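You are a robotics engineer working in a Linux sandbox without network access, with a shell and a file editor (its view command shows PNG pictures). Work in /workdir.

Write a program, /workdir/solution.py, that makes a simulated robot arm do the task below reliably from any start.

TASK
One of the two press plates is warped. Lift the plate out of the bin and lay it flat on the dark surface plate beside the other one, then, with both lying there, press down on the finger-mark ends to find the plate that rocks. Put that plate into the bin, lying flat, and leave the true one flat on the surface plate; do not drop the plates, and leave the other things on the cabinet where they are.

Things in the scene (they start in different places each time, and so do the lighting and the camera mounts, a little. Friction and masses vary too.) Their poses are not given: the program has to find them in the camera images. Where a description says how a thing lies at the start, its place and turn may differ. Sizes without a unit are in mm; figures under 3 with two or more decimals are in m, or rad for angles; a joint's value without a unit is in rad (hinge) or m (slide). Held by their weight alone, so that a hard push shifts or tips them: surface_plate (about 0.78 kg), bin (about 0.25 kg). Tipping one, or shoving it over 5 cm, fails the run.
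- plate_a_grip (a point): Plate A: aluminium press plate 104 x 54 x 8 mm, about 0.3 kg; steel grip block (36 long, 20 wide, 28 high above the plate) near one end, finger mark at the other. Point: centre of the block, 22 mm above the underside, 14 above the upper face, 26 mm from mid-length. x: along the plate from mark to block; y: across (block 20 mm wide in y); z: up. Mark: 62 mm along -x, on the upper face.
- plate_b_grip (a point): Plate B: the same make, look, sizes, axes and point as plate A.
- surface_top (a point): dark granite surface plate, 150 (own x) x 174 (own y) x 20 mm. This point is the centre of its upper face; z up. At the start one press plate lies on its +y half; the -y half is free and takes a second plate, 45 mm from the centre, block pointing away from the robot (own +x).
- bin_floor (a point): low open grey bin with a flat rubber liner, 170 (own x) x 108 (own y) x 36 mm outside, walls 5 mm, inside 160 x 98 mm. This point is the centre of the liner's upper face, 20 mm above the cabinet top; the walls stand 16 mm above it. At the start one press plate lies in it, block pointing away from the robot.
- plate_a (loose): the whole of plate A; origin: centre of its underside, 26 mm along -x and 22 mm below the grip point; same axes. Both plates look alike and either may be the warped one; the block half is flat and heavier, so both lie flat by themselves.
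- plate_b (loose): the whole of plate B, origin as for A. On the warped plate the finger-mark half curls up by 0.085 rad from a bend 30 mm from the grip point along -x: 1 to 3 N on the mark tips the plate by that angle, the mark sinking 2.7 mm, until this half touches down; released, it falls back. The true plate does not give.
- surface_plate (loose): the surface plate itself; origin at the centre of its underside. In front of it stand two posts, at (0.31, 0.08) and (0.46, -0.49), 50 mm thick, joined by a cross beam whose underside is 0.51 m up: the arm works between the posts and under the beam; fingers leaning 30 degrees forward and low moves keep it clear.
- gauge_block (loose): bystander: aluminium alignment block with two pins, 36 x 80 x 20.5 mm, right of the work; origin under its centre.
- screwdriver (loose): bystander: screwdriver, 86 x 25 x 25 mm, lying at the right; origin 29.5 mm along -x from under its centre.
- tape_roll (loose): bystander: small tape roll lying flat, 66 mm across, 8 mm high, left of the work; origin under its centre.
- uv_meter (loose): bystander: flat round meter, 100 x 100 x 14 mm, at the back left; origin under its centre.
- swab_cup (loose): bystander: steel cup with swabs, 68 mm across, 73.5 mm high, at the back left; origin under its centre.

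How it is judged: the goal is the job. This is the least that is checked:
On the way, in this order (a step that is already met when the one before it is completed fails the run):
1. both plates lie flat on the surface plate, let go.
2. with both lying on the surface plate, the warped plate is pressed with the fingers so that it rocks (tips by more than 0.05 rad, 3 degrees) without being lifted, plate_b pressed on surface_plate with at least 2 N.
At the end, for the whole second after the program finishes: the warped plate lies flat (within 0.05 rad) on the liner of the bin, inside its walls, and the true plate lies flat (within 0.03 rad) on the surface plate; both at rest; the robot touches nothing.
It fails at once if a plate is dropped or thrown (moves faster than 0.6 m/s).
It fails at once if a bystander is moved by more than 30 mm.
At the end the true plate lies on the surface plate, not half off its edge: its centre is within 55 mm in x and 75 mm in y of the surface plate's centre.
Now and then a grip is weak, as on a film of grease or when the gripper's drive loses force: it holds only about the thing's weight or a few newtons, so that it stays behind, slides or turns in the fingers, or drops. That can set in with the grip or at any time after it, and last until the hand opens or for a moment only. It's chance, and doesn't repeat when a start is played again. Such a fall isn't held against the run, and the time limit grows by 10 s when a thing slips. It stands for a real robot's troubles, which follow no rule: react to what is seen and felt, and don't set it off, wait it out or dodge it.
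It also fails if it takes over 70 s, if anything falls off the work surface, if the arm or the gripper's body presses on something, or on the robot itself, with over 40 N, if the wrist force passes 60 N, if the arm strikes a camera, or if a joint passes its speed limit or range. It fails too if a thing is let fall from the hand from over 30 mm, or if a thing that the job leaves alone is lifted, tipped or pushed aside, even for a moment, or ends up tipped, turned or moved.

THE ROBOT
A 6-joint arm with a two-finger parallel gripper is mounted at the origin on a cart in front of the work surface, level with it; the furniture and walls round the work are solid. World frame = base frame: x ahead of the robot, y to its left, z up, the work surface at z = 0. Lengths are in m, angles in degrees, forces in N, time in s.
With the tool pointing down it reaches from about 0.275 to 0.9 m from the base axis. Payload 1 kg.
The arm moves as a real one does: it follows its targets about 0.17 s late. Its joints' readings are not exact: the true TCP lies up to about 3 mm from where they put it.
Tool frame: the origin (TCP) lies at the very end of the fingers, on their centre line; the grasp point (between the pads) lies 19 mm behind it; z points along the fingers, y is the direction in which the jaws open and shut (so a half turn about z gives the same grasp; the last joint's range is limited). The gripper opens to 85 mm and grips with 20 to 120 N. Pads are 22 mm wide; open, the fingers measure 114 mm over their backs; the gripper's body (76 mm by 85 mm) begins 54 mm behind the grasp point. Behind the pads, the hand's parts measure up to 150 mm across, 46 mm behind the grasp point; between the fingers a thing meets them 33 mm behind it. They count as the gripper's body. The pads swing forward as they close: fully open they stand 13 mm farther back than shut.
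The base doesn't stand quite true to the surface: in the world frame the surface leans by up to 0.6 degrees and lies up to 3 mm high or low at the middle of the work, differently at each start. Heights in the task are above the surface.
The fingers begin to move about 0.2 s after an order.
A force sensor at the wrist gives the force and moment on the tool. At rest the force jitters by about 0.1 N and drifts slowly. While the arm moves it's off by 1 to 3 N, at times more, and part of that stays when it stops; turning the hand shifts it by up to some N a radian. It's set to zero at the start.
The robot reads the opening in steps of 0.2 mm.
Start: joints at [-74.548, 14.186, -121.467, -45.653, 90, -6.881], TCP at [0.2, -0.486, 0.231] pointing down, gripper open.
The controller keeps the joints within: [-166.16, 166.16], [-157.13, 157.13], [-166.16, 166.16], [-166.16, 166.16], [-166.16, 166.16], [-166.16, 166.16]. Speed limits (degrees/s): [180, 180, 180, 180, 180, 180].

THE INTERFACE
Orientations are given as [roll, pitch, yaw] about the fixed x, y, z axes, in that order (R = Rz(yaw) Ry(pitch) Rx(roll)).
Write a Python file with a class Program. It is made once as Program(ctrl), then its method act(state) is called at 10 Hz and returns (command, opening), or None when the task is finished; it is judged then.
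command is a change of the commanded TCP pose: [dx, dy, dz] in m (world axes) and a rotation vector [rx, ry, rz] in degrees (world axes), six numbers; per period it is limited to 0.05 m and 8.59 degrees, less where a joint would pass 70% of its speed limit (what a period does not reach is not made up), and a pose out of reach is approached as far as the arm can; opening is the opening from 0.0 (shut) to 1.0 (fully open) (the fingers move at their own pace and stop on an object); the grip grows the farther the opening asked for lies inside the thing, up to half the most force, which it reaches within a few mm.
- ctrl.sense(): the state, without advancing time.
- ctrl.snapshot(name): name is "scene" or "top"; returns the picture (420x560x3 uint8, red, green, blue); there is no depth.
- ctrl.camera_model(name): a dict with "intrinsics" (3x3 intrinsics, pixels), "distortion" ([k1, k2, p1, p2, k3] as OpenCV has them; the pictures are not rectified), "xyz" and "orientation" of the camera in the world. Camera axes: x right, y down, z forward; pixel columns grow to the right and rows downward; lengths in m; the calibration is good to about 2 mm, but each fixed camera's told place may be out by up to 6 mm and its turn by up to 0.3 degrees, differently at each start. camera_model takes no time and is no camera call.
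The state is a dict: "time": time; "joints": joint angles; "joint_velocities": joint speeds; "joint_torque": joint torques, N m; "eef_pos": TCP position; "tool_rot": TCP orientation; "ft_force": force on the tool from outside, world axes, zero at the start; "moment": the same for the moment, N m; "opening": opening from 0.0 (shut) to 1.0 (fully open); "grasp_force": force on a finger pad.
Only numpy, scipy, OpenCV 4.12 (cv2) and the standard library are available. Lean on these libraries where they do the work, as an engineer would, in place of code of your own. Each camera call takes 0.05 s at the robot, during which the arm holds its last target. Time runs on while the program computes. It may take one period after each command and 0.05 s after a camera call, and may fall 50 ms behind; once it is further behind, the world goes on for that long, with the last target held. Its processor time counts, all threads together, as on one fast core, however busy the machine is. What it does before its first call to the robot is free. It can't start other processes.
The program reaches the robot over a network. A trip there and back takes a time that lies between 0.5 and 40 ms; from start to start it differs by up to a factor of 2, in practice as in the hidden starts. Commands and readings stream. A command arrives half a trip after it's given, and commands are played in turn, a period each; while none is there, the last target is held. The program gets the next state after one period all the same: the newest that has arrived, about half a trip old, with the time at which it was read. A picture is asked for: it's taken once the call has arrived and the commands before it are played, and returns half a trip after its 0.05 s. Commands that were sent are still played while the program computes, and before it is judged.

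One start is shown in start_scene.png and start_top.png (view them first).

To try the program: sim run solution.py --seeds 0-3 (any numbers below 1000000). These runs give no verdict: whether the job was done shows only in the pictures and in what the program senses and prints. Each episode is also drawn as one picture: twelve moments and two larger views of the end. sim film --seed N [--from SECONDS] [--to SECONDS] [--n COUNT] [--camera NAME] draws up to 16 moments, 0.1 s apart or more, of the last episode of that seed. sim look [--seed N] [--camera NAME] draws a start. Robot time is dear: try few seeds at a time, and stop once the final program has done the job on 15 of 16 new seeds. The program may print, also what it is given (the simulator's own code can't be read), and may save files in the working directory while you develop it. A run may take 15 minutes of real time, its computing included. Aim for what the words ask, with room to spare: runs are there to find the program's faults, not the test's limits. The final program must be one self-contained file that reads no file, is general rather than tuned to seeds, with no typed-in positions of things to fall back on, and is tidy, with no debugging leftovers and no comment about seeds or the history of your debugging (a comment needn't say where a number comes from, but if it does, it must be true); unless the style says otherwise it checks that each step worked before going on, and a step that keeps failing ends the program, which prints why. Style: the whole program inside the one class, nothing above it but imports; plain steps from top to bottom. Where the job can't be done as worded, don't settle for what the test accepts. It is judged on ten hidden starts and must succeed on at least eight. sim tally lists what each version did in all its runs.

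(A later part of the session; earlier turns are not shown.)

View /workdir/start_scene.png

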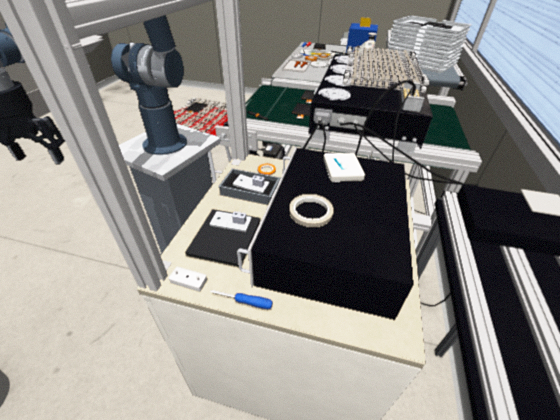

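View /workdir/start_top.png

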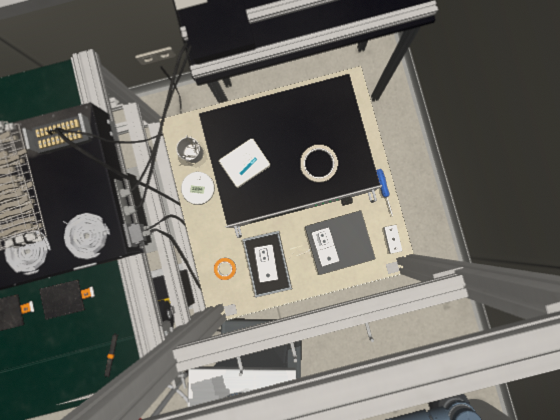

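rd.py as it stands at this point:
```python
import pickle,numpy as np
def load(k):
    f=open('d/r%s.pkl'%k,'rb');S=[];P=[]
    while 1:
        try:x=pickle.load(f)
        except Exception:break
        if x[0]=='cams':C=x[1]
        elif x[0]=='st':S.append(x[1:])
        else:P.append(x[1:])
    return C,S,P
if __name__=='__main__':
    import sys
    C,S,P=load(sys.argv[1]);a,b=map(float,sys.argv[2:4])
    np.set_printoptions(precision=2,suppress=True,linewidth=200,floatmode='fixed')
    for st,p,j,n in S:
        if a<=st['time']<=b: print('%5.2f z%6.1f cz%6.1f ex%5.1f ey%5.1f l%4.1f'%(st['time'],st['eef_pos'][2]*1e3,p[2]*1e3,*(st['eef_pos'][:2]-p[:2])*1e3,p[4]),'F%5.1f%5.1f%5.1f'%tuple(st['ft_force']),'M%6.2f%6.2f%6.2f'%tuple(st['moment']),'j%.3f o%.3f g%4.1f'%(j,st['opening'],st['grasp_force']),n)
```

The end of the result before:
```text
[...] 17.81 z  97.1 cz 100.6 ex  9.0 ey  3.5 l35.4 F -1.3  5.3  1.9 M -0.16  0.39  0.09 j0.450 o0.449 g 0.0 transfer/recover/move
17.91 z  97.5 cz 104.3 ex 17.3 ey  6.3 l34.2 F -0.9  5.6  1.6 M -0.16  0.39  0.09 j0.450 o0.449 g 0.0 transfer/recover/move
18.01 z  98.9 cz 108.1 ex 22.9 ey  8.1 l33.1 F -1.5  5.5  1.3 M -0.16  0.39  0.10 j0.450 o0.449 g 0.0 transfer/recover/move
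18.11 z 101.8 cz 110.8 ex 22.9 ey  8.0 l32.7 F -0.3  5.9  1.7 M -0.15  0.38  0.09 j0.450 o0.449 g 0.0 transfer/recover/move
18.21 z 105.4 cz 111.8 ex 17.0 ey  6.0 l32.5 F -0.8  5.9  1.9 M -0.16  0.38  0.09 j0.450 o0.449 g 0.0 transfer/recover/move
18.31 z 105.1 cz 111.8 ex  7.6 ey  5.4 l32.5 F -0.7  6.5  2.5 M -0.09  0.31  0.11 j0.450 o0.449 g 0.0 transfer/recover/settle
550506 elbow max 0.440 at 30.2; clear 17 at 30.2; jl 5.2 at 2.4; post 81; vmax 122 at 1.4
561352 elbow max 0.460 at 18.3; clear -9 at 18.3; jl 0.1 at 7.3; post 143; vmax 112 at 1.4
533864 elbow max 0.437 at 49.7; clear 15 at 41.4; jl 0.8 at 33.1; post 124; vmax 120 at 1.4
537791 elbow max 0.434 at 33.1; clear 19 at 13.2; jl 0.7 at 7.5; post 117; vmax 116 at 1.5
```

```bash
cd /workdir; python3 rd.py 533864 6.5 8.5; python3 rd.py 533864 32.5 39; python3 rd.py 537791 6.8 18; cat > pv2.py <<'E'
import sys,cv2,numpy as np
from rd import load
out=[]
for a in sys.argv[1:]:
    k,t=a.split(':');C,S,P=load(k);col=[]
    for n,(u,v) in(('top',(220,200)),('scene',(140,130))):
        _,im,st=min((p for p in P if p[0]==n),key=lambda p:abs(p[2]['time']-float(t)))
        c=cv2.resize(im[v:v+130,u:u+170,::-1],None,fx=2.8,fy=2.8,interpolation=cv2.INTER_CUBIC);cv2.putText(c,'%s %.1f'%(k,st['time']),(5,20),0,.6,(0,0,255));col.append(c)
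    out.append(np.vstack(col))
while len(out)%4: out.append(0*out[0])
cv2.imwrite('t.png',np.vstack([np.hstack(out[i:i+4]) for i in range(0,len(out),4)]))
E
python3 pv2.py 561352:4.3 561352:10.5 533864:29 533864:34.5 533864:36 533864:40 537791:4.3 537791:39.9
```

View /workdir/t.png

```text
 6.55 z  34.0 cz  32.3 ex  0.1 ey  0.4 l49.6 F -4.6  1.4  7.6 M  0.19  0.08  0.10 j0.450 o0.449 g 3.5 transfer/grasp/move
 6.65 z  34.0 cz  36.1 ex  0.3 ey  0.4 l49.6 F -5.3  1.3  8.7 M  0.26 -0.05  0.12 j0.450 o0.449 g 4.2 transfer/grasp/move
 6.75 z  34.0 cz  38.0 ex  0.3 ey  0.4 l49.6 F -5.1  1.5  8.8 M  0.26 -0.04  0.12 j0.450 o0.449 g 4.1 transfer/grasp/move
 6.85 z  34.2 cz  38.0 ex  0.2 ey  0.4 l49.6 F -2.6  2.4  4.4 M  0.17  0.30  0.16 j0.450 o0.449 g 1.7 transfer/grasp/wait
 6.95 z  34.7 cz  38.0 ex -0.4 ey  0.0 l49.6 F -1.4  1.7  0.4 M -0.11  0.61 -0.04 j0.450 o0.449 g 0.0 transfer/grasp/wait
 7.05 z  36.6 cz  38.0 ex -0.4 ey  0.3 l49.6 F -1.4  2.1  0.8 M -0.11  0.58 -0.01 j0.150 o0.449 g 0.0 transfer/grasp/wait
 7.15 z  37.3 cz  38.0 ex -0.5 ey  0.2 l49.6 F -1.2  1.8  1.0 M -0.11  0.59 -0.03 j0.150 o0.449 g 0.0 transfer/grasp/wait
 7.25 z  37.7 cz  38.0 ex -0.5 ey  0.2 l49.6 F -1.8  1.6  0.6 M -0.12  0.59 -0.03 j0.150 o0.449 g 0.0 transfer/grasp/wait
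 7.35 z  37.9 cz  38.0 ex -0.5 ey  0.3 l49.6 F -1.7  2.0  0.6 M -0.10  0.58 -0.03 j0.150 o0.338 g 0.0 transfer/grasp/wait
 7.45 z  38.2 cz  38.0 ex -0.5 ey  0.0 l49.6 F -1.2  1.2  0.7 M -0.08  0.59 -0.06 j0.150 o0.218 g63.2 transfer/grasp/wait
 7.55 z  38.2 cz  38.0 ex -0.5 ey  0.0 l49.6 F -1.6  0.8  1.1 M -0.15  0.58 -0.15 j0.150 o0.218 g63.5 transfer/grasp/wait
 7.65 z  38.3 cz  38.0 ex -0.5 ey  0.2 l49.6 F -2.0  0.5  1.1 M -0.16  0.59 -0.12 j0.150 o0.218 g63.3 transfer/grasp/wait
 7.75 z  38.2 cz  38.0 ex -0.5 ey  0.2 l49.6 F -0.8  0.8 -0.2 M -0.18  0.57 -0.15 j0.450 o0.231 g 9.6 transfer/let_go/wait
 7.85 z  38.2 cz  38.0 ex -0.5 ey  0.2 l49.6 F -0.8  0.6  0.1 M -0.22  0.57 -0.18 j0.450 o0.231 g 8.6 transfer/let_go/wait
 7.95 z  38.2 cz  38.0 ex -0.5 ey  0.2 l49.6 F -0.9  0.5  0.2 M -0.23  0.56 -0.20 j0.450 o0.231 g 8.6 transfer/let_go/wait
 8.05 z  38.3 cz  40.6 ex -0.4 ey  0.9 l49.6 F -1.4  1.9  0.5 M -0.11  0.60 -0.01 j0.450 o0.343 g 0.0 transfer/let_go/move
 8.15 z  38.3 cz  47.8 ex -0.6 ey  0.8 l49.6 F -1.3  1.5  0.6 M -0.12  0.59 -0.03 j0.450 o0.449 g 0.0 transfer/let_go/move
 8.25 z  39.4 cz  54.3 ex -0.4 ey  0.9 l49.6 F -1.4  1.9  0.3 M -0.11  0.60 -0.04 j0.450 o0.449 g 0.0 transfer/let_go/move
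 8.35 z  43.3 cz  59.0 ex  3.6 ey  1.7 l49.8 F -1.3  2.2  0.3 M -0.10  0.60 -0.02 j0.450 o0.449 g 0.0 transfer/let_go/move
 8.45 z  49.6 cz  62.9 ex 13.2 ey  3.1 l50.3 F -0.2  0.5  0.0 M -0.12  0.59 -0.03 j0.450 o0.449 g 0.0 transfer/let_go/move
32.51 z  38.0 cz  34.2 ex -0.5 ey  0.3 l47.0 F -2.0  1.5  0.9 M -0.20  0.54 -0.03 j0.450 o0.449 g 0.0 transfer/grasp/touch
32.61 z  36.8 cz  33.0 ex -0.5 ey  0.3 l47.0 F -1.8  1.6  0.9 M -0.20  0.54 -0.02 j0.450 o0.449 g 0.0 transfer/grasp/touch
32.71 z  35.6 cz  31.8 ex -0.5 ey  0.3 l47.0 F -1.9  1.8  0.9 M -0.20  0.53 -0.03 j0.450 o0.449 g 0.0 transfer/grasp/touch
32.81 z  34.8 cz  30.6 ex -0.4 ey  0.4 l47.0 F -2.3  1.3  2.3 M -0.13  0.41 -0.04 j0.450 o0.449 g 1.0 transfer/grasp/touch
32.91 z  34.8 cz  30.6 ex -0.1 ey  0.6 l47.0 F -3.3  0.8  5.7 M  0.03  0.07 -0.05 j0.450 o0.449 g 2.6 transfer/grasp/wait
33.01 z  34.7 cz  32.7 ex  0.2 ey  0.8 l46.7 F -3.2  0.2  9.3 M  0.21 -0.30 -0.08 j0.450 o0.449 g 4.3 transfer/grasp/move
33.11 z  34.7 cz  36.7 ex  0.4 ey  0.9 l46.8 F -3.6  0.4 11.0 M  0.28 -0.45 -0.09 j0.450 o0.449 g 5.1 transfer/grasp/move
33.21 z  34.7 cz  38.7 ex  0.4 ey  1.0 l46.9 F -3.3  0.1 10.1 M  0.23 -0.44 -0.12 j0.450 o0.449 g 4.8 transfer/grasp/move
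33.31 z  34.9 cz  38.7 ex  0.3 ey  0.8 l46.9 F -0.9  2.2  2.1 M -0.03  0.21 -0.03 j0.450 o0.449 g 0.9 transfer/grasp/wait
33.41 z  35.7 cz  38.7 ex -0.5 ey  0.4 l46.9 F -1.7  2.0  0.4 M -0.19  0.54 -0.02 j0.450 o0.449 g 0.0 transfer/grasp/wait
33.51 z  37.5 cz  38.7 ex -0.5 ey  0.5 l46.9 F -1.7  1.8  0.9 M -0.19  0.54 -0.03 j0.150 o0.449 g 0.0 transfer/grasp/wait
33.61 z  38.3 cz  38.7 ex -0.5 ey  0.6 l46.9 F -1.6  1.9  0.7 M -0.20  0.54 -0.02 j0.150 o0.449 g 0.0 transfer/grasp/wait
33.71 z  38.6 cz  38.7 ex -0.5 ey  0.5 l46.9 F -1.7  1.6  0.7 M -0.20  0.54 -0.02 j0.150 o0.449 g 0.0 transfer/grasp/wait
33.81 z  38.8 cz  38.7 ex -0.5 ey  0.5 l46.9 F -1.5  1.8  0.5 M -0.19  0.54 -0.02 j0.150 o0.338 g 0.0 transfer/grasp/wait
33.91 z  39.1 cz  38.7 ex -0.4 ey  0.6 l46.9 F -1.9  1.3  1.4 M -0.15  0.50 -0.04 j0.150 o0.221 g62.8 transfer/grasp/wait
34.01 z  39.1 cz  38.7 ex -0.4 ey  0.6 l46.9 F -1.4  1.8  0.9 M -0.16  0.52 -0.04 j0.150 o0.221 g62.7 transfer/grasp/wait
34.11 z  39.1 cz  38.7 ex -0.4 ey  0.6 l46.9 F -1.1  1.7  1.2 M -0.16  0.48 -0.04 j0.150 o0.221 g62.6 transfer/grasp/wait
34.21 z  39.1 cz  40.5 ex -0.4 ey  0.6 l46.9 F -1.2  1.7  1.0 M -0.16  0.48 -0.03 j0.150 o0.221 g62.6 transfer/lift/move
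34.46 z  39.0 cz  45.5 ex -0.5 ey  0.6 l46.9 F -1.1  1.1  0.7 M -0.07  0.44 -0.07 j0.150 o0.221 g59.8 transfer/lift/move
34.56 z  39.0 cz  52.2 ex -0.7 ey  0.5 l46.9 F -1.7  2.4 -1.6 M -0.22  0.76 -0.01 j0.150 o0.229 g26.4 transfer/lift/move
34.66 z  41.6 cz  59.0 ex -0.8 ey  0.5 l46.9 F -1.3  2.3 -2.0 M -0.25  0.79 -0.03 j0.150 o0.229 g23.4 transfer/lift/move
34.76 z  46.3 cz  63.9 ex -0.9 ey  0.3 l46.9 F -1.8  2.3 -3.1 M -0.31  0.97  0.00 j0.150 o0.218 g64.6 transfer/lift/move
34.86 z  53.1 cz  65.7 ex -0.6 ey  0.2 l46.9 F -1.6  1.3 -2.6 M -0.34  0.95 -0.02 j0.150 o0.218 g64.6 transfer/lift/move
34.96 z  59.3 cz  65.7 ex -0.5 ey  0.2 l46.9 F -1.9  2.2 -2.6 M -0.33  0.93 -0.02 j0.150 o0.218 g64.6 transfer/lift/settle
35.06 z  63.4 cz  65.7 ex -0.4 ey  0.3 l46.9 F -2.1  1.6 -3.0 M -0.33  0.93 -0.02 j0.150 o0.218 g64.6 transfer/lift/settle
35.16 z  65.1 cz  65.7 ex -0.4 ey  0.4 l46.9 F -1.7  1.6 -2.9 M -0.33  0.93 -0.02 j0.150 o0.218 g64.6 transfer/set_down/settle
35.41 z  65.7 cz  64.5 ex -0.5 ey  0.5 l46.9 F -1.6  2.0 -2.7 M -0.33  0.95 -0.02 j0.150 o0.218 g64.6 transfer/set_down/touch
35.51 z  65.8 cz  63.3 ex -0.5 ey  0.6 l46.9 F -1.6  1.8 -2.9 M -0.33  0.94 -0.02 j0.150 o0.218 g64.6 transfer/set_down/touch
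35.61 z  65.8 cz  62.1 ex -0.5 ey  0.6 l46.9 F -1.5  1.7 -2.8 M -0.33  0.95 -0.02 j0.150 o0.218 g64.6 transfer/set_down/touch
35.71 z  65.7 cz  60.9 ex -0.5 ey  0.6 l46.9 F -1.4  1.7 -2.6 M -0.34  0.91 -0.03 j0.150 o0.218 g64.6 transfer/set_down/touch
35.81 z  64.1 cz  59.7 ex -0.7 ey  0.7 l46.9 F -1.1  1.5 -2.4 M -0.34  0.96 -0.02 j0.150 o0.218 g64.6 transfer/set_down/touch
35.91 z  62.2 cz  58.5 ex -0.6 ey  0.7 l46.9 F -1.3  2.3 -2.8 M -0.33  0.95 -0.02 j0.150 o0.218 g64.6 transfer/set_down/touch
36.01 z  60.6 cz  57.3 ex -0.7 ey  0.6 l46.9 F -1.2  1.8 -2.4 M -0.35  0.95 -0.02 j0.150 o0.218 g64.6 transfer/set_down/touch
36.11 z  59.6 cz  56.1 ex -0.6 ey  0.6 l46.9 F -1.9  2.6 -2.9 M -0.34  0.95 -0.03 j0.150 o0.218 g64.6 transfer/set_down/touch
36.21 z  58.4 cz  54.9 ex -0.6 ey  0.6 l46.9 F -1.4  2.1 -2.6 M -0.34  0.94 -0.02 j0.150 o0.218 g64.6 transfer/set_down/touch
36.31 z  57.3 cz  53.7 ex -0.5 ey  0.6 l46.9 F -1.8  2.2 -2.6 M -0.34  0.95 -0.02 j0.150 o0.218 g64.6 transfer/set_down/touch
36.41 z  56.1 cz  52.5 ex -0.5 ey  0.6 l46.9 F -1.7  1.6 -3.0 M -0.34  0.94 -0.03 j0.150 o0.218 g64.6 transfer/set_down/touch
36.51 z  55.0 cz  51.3 ex -0.5 ey  0.6 l46.9 F -2.0  1.8 -2.4 M -0.34  0.94 -0.02 j0.150 o0.218 g64.6 transfer/set_down/touch
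36.61 z  53.8 cz  50.1 ex -0.5 ey  0.5 l46.9 F -1.5  1.7 -2.5 M -0.34  0.95 -0.02 j0.150 o0.218 g64.6 transfer/set_down/touch
36.71 z  52.6 cz  48.9 ex -0.5 ey  0.4 l46.9 F -1.6  1.8 -2.5 M -0.34  0.95 -0.02 j0.150 o0.218 g64.6 transfer/set_down/touch
36.81 z  51.4 cz  47.7 ex -0.5 ey  0.3 l46.9 F -1.4  2.1 -2.5 M -0.34  0.95 -0.02 j0.150 o0.218 g64.6 transfer/set_down/touch
36.91 z  50.2 cz  46.5 ex -0.5 ey  0.4 l46.9 F -1.5  1.5 -2.6 M -0.34  0.95 -0.02 j0.150 o0.218 g64.6 transfer/set_down/touch
37.01 z  49.0 cz  45.3 ex -0.5 ey  0.4 l46.9 F -1.4  2.1 -2.5 M -0.34  0.95 -0.02 j0.150 o0.218 g64.6 transfer/set_down/touch
37.11 z  47.8 cz  44.1 ex -0.5 ey  0.4 l46.9 F -0.9  1.7 -2.6 M -0.34  0.95 -0.02 j0.150 o0.218 g64.6 transfer/set_down/touch
37.21 z  46.6 cz  42.9 ex -0.5 ey  0.4 l46.9 F -1.7  1.6 -3.0 M -0.34  0.95 -0.02 j0.150 o0.218 g64.6 transfer/set_down/touch
37.31 z  45.4 cz  41.7 ex -0.5 ey  0.3 l46.9 F -1.2  2.2 -2.5 M -0.34  0.95 -0.02 j0.150 o0.218 g64.6 transfer/set_down/touch
37.41 z  44.2 cz  40.5 ex -0.5 ey  0.3 l46.9 F -1.8  2.3 -2.4 M -0.34  0.95 -0.02 j0.150 o0.218 g64.6 transfer/set_down/touch
37.51 z  43.5 cz  39.3 ex -0.4 ey  0.5 l46.9 F -1.6  2.0 -0.8 M -0.25  0.80 -0.02 j0.150 o0.218 g64.8 transfer/set_down/touch
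37.61 z  43.5 cz  39.3 ex -0.1 ey  0.7 l46.9 F -2.3  1.4  3.2 M -0.08  0.51 -0.03 j0.150 o0.218 g65.3 transfer/set_down/wait
37.71 z  43.5 cz  42.5 ex  0.2 ey  0.9 l46.9 F -3.0  0.8  7.8 M  0.11  0.07 -0.05 j0.150 o0.218 g65.8 transfer/set_down
37.81 z  43.5 cz  42.5 ex  0.4 ey  1.1 l46.9 F -3.1  0.8  9.5 M  0.23 -0.10 -0.04 j0.450 o0.218 g65.9 transfer/let_go/wait
37.91 z  43.5 cz  42.5 ex  0.4 ey  1.1 l46.9 F -3.2  0.9  9.6 M  0.21 -0.07 -0.04 j0.450 o0.218 g66.0 transfer/let_go/wait
38.01 z  43.5 cz  42.5 ex  0.4 ey  1.1 l46.9 F -2.9  1.5  7.8 M  0.23  0.14  0.04 j0.450 o0.218 g65.8 transfer/let_go/wait
38.11 z  42.2 cz  44.8 ex -0.0 ey  0.6 l46.9 F -1.6  1.9  1.3 M -0.14  0.50  0.01 j0.450 o0.330 g 0.0 transfer/let_go/move
38.21 z  42.5 cz  51.6 ex -0.3 ey  0.7 l46.9 F -1.8  2.2  0.6 M -0.18  0.56 -0.01 j0.450 o0.449 g 0.0 transfer/let_go/move
38.31 z  43.5 cz  57.9 ex -0.4 ey  0.6 l46.9 F -2.4  1.7  0.2 M -0.19  0.55 -0.02 j0.450 o0.449 g 0.0 transfer/let_go/move
38.41 z  47.3 cz  61.2 ex  1.7 ey  1.2 l46.4 F -1.6  1.5  0.1 M -0.20  0.55 -0.03 j0.450 o0.449 g 0.0 transfer/let_go/move
38.51 z  53.1 cz  64.1 ex  7.9 ey  3.2 l45.0 F -1.6  1.9 -0.4 M -0.19  0.53 -0.03 j0.450 o0.449 g 0.0 transfer/let_go/move
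38.61 z  58.1 cz  66.2 ex 16.7 ey  6.3 l42.8 F -1.0  2.4  0.4 M -0.19  0.51 -0.02 j0.450 o0.449 g 0.0 transfer/let_go/move
38.71 z  61.5 cz  67.4 ex 24.7 ey  8.9 l40.3 F -1.7  1.8  0.3 M -0.19  0.52 -0.02 j0.450 o0.449 g 0.0 transfer/let_go/move
38.81 z  64.2 cz  67.9 ex 28.8 ey 10.1 l37.8 F -0.9  2.0 -1.2 M -0.18  0.51 -0.02 j0.450 o0.449 g 0.0 transfer/let_go/move
38.91 z  66.3 cz  68.1 ex 27.3 ey  9.4 l36.1 F -1.6  1.6  0.4 M -0.18  0.49 -0.02 j0.450 o0.449 g 0.0 transfer/let_go/move
 6.87 z  35.3 cz  31.6 ex -0.5 ey  0.4 l43.8 F -1.6  0.2 -0.8 M -0.08  0.55  0.01 j0.450 o0.449 g 0.0 transfer/grasp/touch
 6.97 z  34.1 cz  30.4 ex -0.5 ey  0.4 l43.8 F -1.5  0.5 -0.6 M -0.08  0.56  0.01 j0.450 o0.449 g 0.0 transfer/grasp/touch
 7.07 z  32.9 cz  29.2 ex -0.5 ey  0.4 l43.8 F -1.6 -0.2 -0.2 M -0.08  0.55  0.00 j0.450 o0.449 g 0.0 transfer/grasp/touch
 7.17 z  31.7 cz  28.0 ex -0.5 ey  0.4 l43.8 F -1.8 -0.2 -0.8 M -0.09  0.55 -0.00 j0.450 o0.449 g 0.0 transfer/grasp/touch
 7.27 z  31.2 cz  28.0 ex -0.4 ey  0.4 l43.8 F -3.6 -0.3  2.0 M -0.02  0.54  0.05 j0.450 o0.449 g 1.4 transfer/grasp/wait
 7.37 z  31.1 cz  29.8 ex -0.2 ey  0.5 l43.4 F -4.9 -0.8  6.1 M  0.05  0.22 -0.00 j0.450 o0.449 g 3.4 transfer/grasp/move
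 7.47 z  31.1 cz  33.3 ex  0.0 ey  0.5 l43.5 F -5.6 -0.9  7.6 M  0.09  0.08 -0.01 j0.450 o0.449 g 4.2 transfer/grasp/move
 7.57 z  31.1 cz  35.1 ex  0.1 ey  0.6 l43.5 F -5.9 -1.4  6.8 M  0.02  0.20 -0.03 j0.450 o0.449 g 3.9 transfer/grasp/move
 7.67 z  31.3 cz  35.1 ex  0.1 ey  0.6 l43.5 F -1.4 -0.6  0.4 M -0.08  0.38 -0.05 j0.450 o0.449 g 0.5 transfer/grasp/wait
 7.77 z  32.5 cz  35.1 ex -0.4 ey  0.7 l43.5 F -1.7 -0.3 -0.6 M -0.09  0.56 -0.00 j0.450 o0.449 g 0.0 transfer/grasp/wait
 7.87 z  34.3 cz  35.1 ex -0.4 ey  0.6 l43.5 F -1.7 -0.4 -0.4 M -0.08  0.55  0.00 j0.150 o0.449 g 0.0 transfer/grasp/wait
 7.97 z  34.9 cz  35.1 ex -0.4 ey  0.5 l43.5 F -1.6  0.1 -0.6 M -0.08  0.56  0.01 j0.150 o0.449 g 0.0 transfer/grasp/wait
 8.07 z  35.2 cz  35.1 ex -0.4 ey  0.5 l43.5 F -1.4  0.1 -0.8 M -0.08  0.55  0.00 j0.150 o0.449 g 0.0 transfer/grasp/wait
 8.17 z  35.3 cz  35.1 ex -0.5 ey  0.5 l43.5 F -1.6  0.1 -1.0 M -0.09  0.56  0.00 j0.150 o0.338 g 0.0 transfer/grasp/wait
 8.27 z  35.5 cz  35.1 ex -0.5 ey  0.4 l43.5 F -2.7 -0.1  0.1 M -0.04  0.62  0.03 j0.150 o0.218 g63.2 transfer/grasp/wait
 8.37 z  35.5 cz  35.1 ex -0.5 ey  0.4 l43.5 F -1.9 -0.3 -0.4 M -0.06  0.55 -0.00 j0.150 o0.218 g62.9 transfer/grasp/wait
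 8.47 z  35.5 cz  35.1 ex -0.5 ey  0.4 l43.5 F -1.8 -0.3 -0.4 M -0.05  0.54 -0.00 j0.150 o0.218 g62.9 transfer/grasp/wait
 8.57 z  35.5 cz  36.9 ex -0.5 ey  0.4 l43.5 F -2.0 -0.1 -0.2 M -0.04  0.52  0.01 j0.150 o0.218 g62.9 transfer/lift/move
 8.82 z  35.5 cz  41.9 ex -0.5 ey  0.4 l43.5 F -1.9 -0.0 -0.2 M -0.04  0.48 -0.00 j0.150 o0.218 g62.9 transfer/lift/move
 8.93 z  35.5 cz  48.6 ex -0.6 ey  0.4 l43.5 F -0.7  0.1 -2.7 M -0.09  0.63  0.01 j0.150 o0.218 g62.6 transfer/lift/move
 9.03 z  37.6 cz  55.4 ex -1.0 ey  0.2 l43.5 F -0.6  0.4 -3.8 M -0.14  0.89  0.01 j0.150 o0.218 g62.6 transfer/lift/move
 9.12 z  43.1 cz  60.3 ex -0.8 ey  0.1 l43.5 F -1.2 -0.5 -4.0 M -0.16  0.89 -0.01 j0.150 o0.218 g62.6 transfer/lift/move
 9.22 z  49.7 cz  62.1 ex -0.6 ey  0.1 l43.5 F -1.6  0.5 -3.5 M -0.13  0.87  0.01 j0.150 o0.218 g62.6 transfer/lift/move
 9.32 z  55.8 cz  62.1 ex -0.5 ey  0.0 l43.5 F -2.2 -0.9 -3.2 M -0.14  0.86  0.01 j0.150 o0.218 g62.6 transfer/lift/settle
 9.43 z  59.9 cz  62.1 ex -0.4 ey  0.1 l43.5 F -2.2 -0.1 -3.0 M -0.15  0.85 -0.01 j0.150 o0.218 g62.6 transfer/lift/settle
 9.53 z  61.6 cz  62.1 ex  0.6 ey  1.2 l43.5 F -1.6 -0.3 -3.0 M -0.15  0.85  0.00 j0.150 o0.218 g62.6 transfer/carry
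 9.78 z  62.1 cz  62.1 ex  3.6 ey  4.3 l43.5 F -1.6  0.0 -3.2 M -0.15  0.86 -0.00 j0.150 o0.218 g62.6 transfer/carry
 9.88 z  62.1 cz  62.1 ex  8.2 ey  9.7 l43.5 F -1.2 -0.2 -3.2 M -0.15  0.87 -0.01 j0.150 o0.218 g62.6 transfer/carry
 9.98 z  62.3 cz  62.1 ex 13.2 ey 15.4 l43.5 F -1.4 -0.3 -4.3 M -0.14  0.86  0.01 j0.150 o0.218 g62.6 transfer/carry
10.08 z  63.0 cz  62.1 ex 17.7 ey 20.1 l43.5 F -0.7  1.0 -3.6 M -0.14  0.82  0.01 j0.150 o0.218 g62.6 transfer/carry
10.18 z  63.1 cz  62.1 ex 20.5 ey 24.6 l43.5 F -1.6  0.4 -3.8 M -0.15  0.85  0.01 j0.150 o0.218 g62.6 transfer/carry
10.28 z  62.7 cz  62.1 ex 21.5 ey 29.2 l43.5 F -1.2 -1.3 -2.8 M -0.15  0.86  0.02 j0.150 o0.218 g62.6 transfer/carry
10.38 z  62.9 cz  62.1 ex 20.5 ey 33.7 l43.5 F -1.8  1.6 -3.5 M -0.16  0.88  0.02 j0.150 o0.218 g62.6 transfer/carry
10.48 z  64.0 cz  62.1 ex 17.1 ey 37.8 l43.5 F -2.7  0.5 -2.8 M -0.14  0.78  0.02 j0.150 o0.218 g62.6 transfer/carry
10.58 z  61.7 cz  62.1 ex  9.9 ey 42.1 l43.5 F -1.5  0.3 -4.4 M -0.19  0.91  0.02 j0.150 o0.218 g62.6 transfer/carry
10.68 z  61.5 cz  62.1 ex  2.6 ey 48.0 l43.5 F -2.9 -0.1 -4.1 M -0.19  0.88  0.02 j0.150 o0.218 g62.6 transfer/carry
10.78 z  61.4 cz  63.5 ex -4.0 ey 54.7 l44.5 F -2.8  1.1 -4.1 M -0.21  0.83  0.01 j0.150 o0.218 g62.6 transfer/carry
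10.88 z  61.1 cz  68.3 ex -9.4 ey 60.4 l48.2 F -1.9  1.1 -4.5 M -0.18  0.87  0.04 j0.150 o0.218 g62.6 transfer/carry
10.98 z  61.9 cz  72.4 ex-12.6 ey 60.2 l51.4 F -1.3 -0.8 -4.3 M -0.23  0.91  0.01 j0.150 o0.218 g62.6 transfer/carry
11.08 z  64.9 cz  75.2 ex-15.1 ey 54.0 l53.6 F -2.0  1.6 -5.0 M -0.22  0.88  0.01 j0.150 o0.218 g62.6 transfer/carry
11.18 z  67.7 cz  76.7 ex-18.0 ey 41.7 l54.8 F -0.7  2.1 -4.1 M -0.25  0.91 -0.01 j0.150 o0.218 g62.6 transfer/carry
11.28 z  70.5 cz  76.8 ex-23.4 ey 29.4 l54.9 F -2.5 -0.4 -4.1 M -0.28  0.97 -0.03 j0.150 o0.218 g62.6 transfer/carry
11.38 z  72.7 cz  76.2 ex-30.3 ey 20.5 l54.4 F -1.6  0.2 -2.4 M -0.27  0.99 -0.02 j0.150 o0.218 g62.6 transfer/carry
11.48 z  73.8 cz  75.4 ex-35.8 ey 14.6 l53.8 F -2.9  0.7 -4.2 M -0.25  1.01  0.03 j0.150 o0.218 g62.6 transfer/carry
11.58 z  74.2 cz  74.5 ex-38.6 ey  8.8 l53.1 F -2.7  0.0 -2.4 M -0.28  1.03 -0.04 j0.150 o0.218 g62.6 transfer/carry
11.68 z  73.7 cz  73.9 ex-36.9 ey  5.6 l52.6 F -1.6 -0.0 -3.4 M -0.24  1.03 -0.01 j0.150 o0.218 g62.6 transfer/carry
11.78 z  72.9 cz  73.4 ex-32.3 ey  3.3 l52.2 F -2.7 -0.2 -4.1 M -0.21  1.01 -0.01 j0.150 o0.218 g62.6 transfer/carry
11.88 z  72.2 cz  73.0 ex-25.8 ey  1.7 l51.9 F  0.6  0.2 -2.9 M -0.20  0.99 -0.02 j0.150 o0.218 g62.6 transfer/carry
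11.98 z  71.6 cz  73.0 ex-18.0 ey  1.0 l51.9 F -0.9  1.0 -4.1 M -0.18  0.98 -0.01 j0.150 o0.218 g62.6 transfer/carry
12.08 z  71.2 cz  73.0 ex-10.5 ey  0.6 l51.9 F -1.6  0.0 -3.8 M -0.18  1.02 -0.01 j0.150 o0.218 g62.6 transfer/carry/settle
12.18 z  72.1 cz  73.0 ex -5.1 ey  0.6 l51.9 F -1.6 -0.4 -2.9 M -0.16  0.96 -0.00 j0.150 o0.218 g62.6 transfer/carry/settle
12.28 z  72.5 cz  73.0 ex -2.6 ey  0.5 l51.9 F -1.7  0.2 -2.8 M -0.14  0.99  0.00 j0.150 o0.218 g62.6 transfer/carry/settle
12.38 z  72.8 cz  70.6 ex -1.9 ey  0.4 l51.4 F -1.6  0.3 -3.4 M -0.14  0.99 -0.00 j0.150 o0.218 g62.6 transfer/carry/move
12.48 z  73.0 cz  64.3 ex -1.9 ey  0.2 l50.2 F -1.6  0.1 -3.2 M -0.14  0.99  0.00 j0.150 o0.218 g62.6 transfer/carry/move
12.58 z  72.0 cz  56.5 ex -2.3 ey -0.0 l48.7 F -1.7  0.3 -3.5 M -0.14  0.98  0.00 j0.150 o0.218 g62.6 transfer/carry/move
12.68 z  68.4 cz  50.1 ex -2.3 ey -0.1 l47.4 F -1.3  0.8 -2.8 M -0.15  0.97  0.01 j0.150 o0.218 g62.6 transfer/carry/move
12.78 z  62.5 cz  47.6 ex -1.8 ey  0.1 l46.9 F -1.6  0.2 -3.1 M -0.14  0.96  0.00 j0.150 o0.218 g62.6 transfer/carry/move
12.88 z  56.0 cz  47.6 ex -1.2 ey  0.4 l46.9 F -0.7  0.1 -3.8 M -0.14  0.96  0.00 j0.150 o0.218 g62.6 transfer/set_down/settle
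12.98 z  51.2 cz  47.6 ex -0.7 ey  0.7 l46.9 F -0.8  0.4 -3.4 M -0.14  0.96  0.00 j0.150 o0.218 g62.6 transfer/set_down/settle
13.08 z  49.1 cz  46.4 ex -0.5 ey  0.7 l46.9 F -1.6 -0.0 -3.3 M -0.13  0.94  0.01 j0.150 o0.218 g62.6 transfer/set_down/touch
13.18 z  48.4 cz  45.2 ex -0.5 ey  0.4 l46.9 F -1.6  0.2 -3.3 M -0.14  0.93  0.01 j0.150 o0.218 g62.6 transfer/set_down/touch
13.28 z  48.3 cz  44.0 ex -0.3 ey  0.1 l46.9 F -1.8 -0.4 -3.0 M -0.13  0.93  0.00 j0.150 o0.218 g62.6 transfer/set_down/touch
13.38 z  48.6 cz  42.8 ex  0.1 ey -0.3 l46.9 F -1.5 -0.2 -2.8 M -0.13  0.92 -0.01 j0.150 o0.218 g62.6 transfer/set_down/touch
13.48 z  46.9 cz  41.6 ex  0.1 ey -0.2 l46.9 F -1.0  0.1 -3.2 M -0.14  0.93  0.01 j0.150 o0.218 g62.6 transfer/set_down/touch
13.58 z  44.6 cz  40.4 ex -0.3 ey  0.1 l46.9 F -1.9  0.1 -4.2 M -0.13  0.93  0.01 j0.150 o0.218 g62.6 transfer/set_down/touch
13.68 z  42.5 cz  39.2 ex -0.5 ey  0.3 l46.9 F -1.4 -0.0 -3.3 M -0.15  0.94 -0.00 j0.150 o0.218 g62.6 transfer/set_down/touch
13.78 z  41.5 cz  38.0 ex -0.5 ey  0.3 l46.9 F -1.7 -0.3 -2.5 M -0.13  0.92  0.00 j0.150 o0.218 g62.6 transfer/set_down/touch
13.88 z  40.3 cz  36.8 ex -0.5 ey  0.4 l46.9 F -1.7 -0.2 -3.1 M -0.13  0.92  0.01 j0.150 o0.218 g62.6 transfer/set_down/touch
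13.98 z  39.2 cz  35.6 ex -0.5 ey  0.4 l46.9 F -2.0  0.3 -3.0 M -0.14  0.93  0.00 j0.150 o0.218 g62.6 transfer/set_down/touch
14.08 z  38.0 cz  34.4 ex -0.5 ey  0.4 l46.9 F -2.2  0.4 -3.0 M -0.13  0.93  0.00 j0.150 o0.218 g62.6 transfer/set_down/touch
14.18 z  37.2 cz  33.2 ex -0.4 ey  0.4 l46.9 F -1.9  0.5 -1.8 M -0.09  0.80  0.03 j0.150 o0.218 g62.6 transfer/set_down/touch
14.28 z  37.2 cz  33.2 ex  0.0 ey  0.4 l46.9 F -2.2  0.4  1.0 M  0.03  0.56  0.04 j0.150 o0.218 g63.0 transfer/set_down/wait
14.38 z  37.2 cz  33.2 ex  0.5 ey  0.4 l46.9 F -3.0  0.3  4.8 M  0.13  0.23  0.04 j0.228 o0.218 g63.4 transfer/set_down/wait
14.48 z  37.2 cz  32.6 ex  0.4 ey  0.4 l46.9 F -3.4  0.1  6.7 M  0.21  0.03  0.06 j0.228 o0.218 g63.7 transfer/set_down/move
14.58 z  37.3 cz  31.4 ex -0.1 ey  0.3 l46.9 F -3.6  0.2  7.3 M  0.25  0.00  0.08 j0.228 o0.218 g63.7 transfer/set_down/move
14.68 z  37.1 cz  30.8 ex -0.2 ey  0.2 l46.9 F -4.1  0.4  7.8 M  0.29 -0.03  0.10 j0.228 o0.229 g22.1 transfer/set_down/move
14.78 z  37.2 cz  30.8 ex  0.4 ey  0.2 l46.9 F -4.1 -0.0  9.3 M  0.33 -0.19  0.09 j0.228 o0.229 g22.2 transfer/set_down/wait
14.88 z  37.2 cz  30.8 ex  1.1 ey  0.3 l46.9 F -4.7  0.0 11.3 M  0.40 -0.34  0.09 j0.228 o0.229 g22.4 transfer/set_down/wait
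14.98 z  37.2 cz  30.8 ex  1.4 ey  0.3 l46.9 F -4.2 -0.0 11.5 M  0.41 -0.46  0.08 j0.228 o0.229 g22.4 transfer/set_down/wait
15.08 z  37.1 cz  30.8 ex  1.6 ey  0.3 l46.9 F -4.8  0.1 11.9 M  0.43 -0.40  0.11 j0.450 o0.229 g22.5 transfer/let_go/wait
15.18 z  37.1 cz  30.8 ex  1.6 ey  0.3 l46.9 F -4.9  0.2 12.1 M  0.44 -0.40  0.12 j0.450 o0.229 g22.6 transfer/let_go/wait
15.28 z  37.1 cz  30.8 ex  1.6 ey  0.3 l46.9 F -4.6 -0.0 11.6 M  0.43 -0.42  0.11 j0.450 o0.229 g22.5 transfer/let_go/wait
15.38 z  32.3 cz  33.3 ex -0.3 ey -0.2 l46.9 F -1.3 -0.6  1.1 M -0.22  0.08 -0.30 j0.450 o0.340 g 2.0 transfer/let_go/move
15.48 z  32.1 cz  40.5 ex -0.2 ey -0.0 l46.9 F -1.6  0.4 -1.3 M -0.07  0.65  0.02 j0.450 o0.449 g 0.0 transfer/let_go/move
15.58 z  31.9 cz  47.6 ex  0.1 ey -0.1 l46.9 F -1.1  0.3 -0.3 M -0.07  0.52 -0.01 j0.450 o0.449 g 0.0 transfer/let_go/move
15.68 z  33.8 cz  53.6 ex  3.3 ey  1.2 l48.1 F -0.8  0.4 -1.4 M -0.08  0.61  0.01 j0.450 o0.449 g 0.0 transfer/let_go/move
15.78 z  41.0 cz  58.9 ex 12.6 ey  2.5 l49.2 F -1.0 -0.3 -1.5 M -0.10  0.58 -0.01 j0.450 o0.449 g 0.0 transfer/let_go/move
15.88 z  47.5 cz  62.6 ex 24.7 ey  6.6 l49.9 F -0.5  0.3 -1.3 M -0.05  0.54  0.03 j0.450 o0.449 g 0.0 transfer/let_go/move
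15.98 z  53.3 cz  64.4 ex 31.9 ey  7.4 l51.0 F  0.1 -1.8 -1.2 M -0.08  0.56 -0.00 j0.450 o0.449 g 0.0 transfer/let_go/move
16.08 z  58.2 cz  64.9 ex 31.7 ey  6.7 l52.0 F -2.2  0.6 -3.0 M -0.08  0.60  0.01 j0.450 o0.449 g 0.0 transfer/let_go/move
16.18 z  63.7 cz  64.9 ex 23.8 ey  3.9 l52.4 F -0.7 -1.4 -0.5 M -0.08  0.59  0.00 j0.450 o0.449 g 0.0 transfer/let_go/move
16.28 z  65.7 cz  64.9 ex 12.6 ey  1.3 l52.4 F -1.3 -0.6  0.2 M -0.07  0.64  0.00 j0.450 o0.449 g 0.0 transfer/let_go/settle
16.38 z  65.4 cz  64.9 ex  4.7 ey  0.0 l52.4 F -2.2 -0.2 -0.3 M -0.08  0.65  0.01 j0.450 o0.449 g 0.0 transfer/let_go/settle
16.48 z  65.3 cz  64.9 ex  0.8 ey -2.0 l52.1 F -1.8 -0.2 -1.1 M -0.08  0.65  0.01 j0.000 o0.449 g 0.0 press/move
16.89 z  65.4 cz  64.9 ex -1.2 ey -3.1 l51.8 F -1.8  0.1 -1.2 M -0.10  0.63 -0.01 j0.000 o0.449 g 0.0 press/move
16.99 z  65.6 cz  62.8 ex -1.6 ey -3.3 l51.8 F -1.4 -0.2 -0.7 M -0.08  0.64 -0.00 j0.000 o0.449 g 0.0 press/move
17.09 z  65.5 cz  57.2 ex -1.9 ey -2.6 l51.8 F -1.4  0.8 -0.1 M -0.08  0.62  0.01 j0.000 o0.338 g 0.0 press/move
17.19 z  64.5 cz  50.3 ex -1.7 ey -1.0 l51.8 F -0.7  0.4 -0.6 M -0.08  0.61 -0.00 j0.000 o0.162 g 0.0 press/move
17.29 z  60.9 cz  44.7 ex -2.1 ey  0.6 l51.8 F -1.0  0.1 -1.2 M -0.06  0.62  0.02 j0.000 o0.005 g 0.0 press/move
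17.39 z  55.5 cz  42.6 ex -1.7 ey  0.6 l51.8 F -1.4 -0.5 -0.9 M -0.08  0.62  0.00 j0.000 o0.000 g 0.0 press/move
17.49 z  49.5 cz  42.6 ex -1.2 ey  0.6 l51.8 F -1.6  0.3 -1.9 M -0.09  0.63  0.00 j0.000 o0.000 g 0.0 press/settle
17.59 z  45.2 cz  42.6 ex -1.0 ey  0.6 l51.8 F -1.5  0.5 -1.2 M -0.08  0.64  0.00 j0.000 o0.000 g 0.0 press/settle
17.69 z  43.5 cz  42.0 ex -0.8 ey  0.6 l51.8 F -1.1 -0.1 -0.4 M -0.08  0.63  0.00 j0.000 o0.000 g 0.0 press/touch
17.79 z  43.2 cz  41.4 ex -0.6 ey  0.5 l51.8 F -1.4  0.4 -0.6 M -0.08  0.63  0.01 j0.000 o0.000 g 0.0 press/touch
17.89 z  42.9 cz  40.8 ex -0.5 ey  0.4 l51.8 F -1.6  0.2 -0.6 M -0.07  0.63  0.00 j0.000 o0.000 g 0.0 press/touch
17.99 z  42.3 cz  40.2 ex -0.5 ey  0.4 l51.8 F -1.3  0.2 -0.6 M -0.07  0.62  0.01 j0.000 o0.000 g 0.0 press/touch
```

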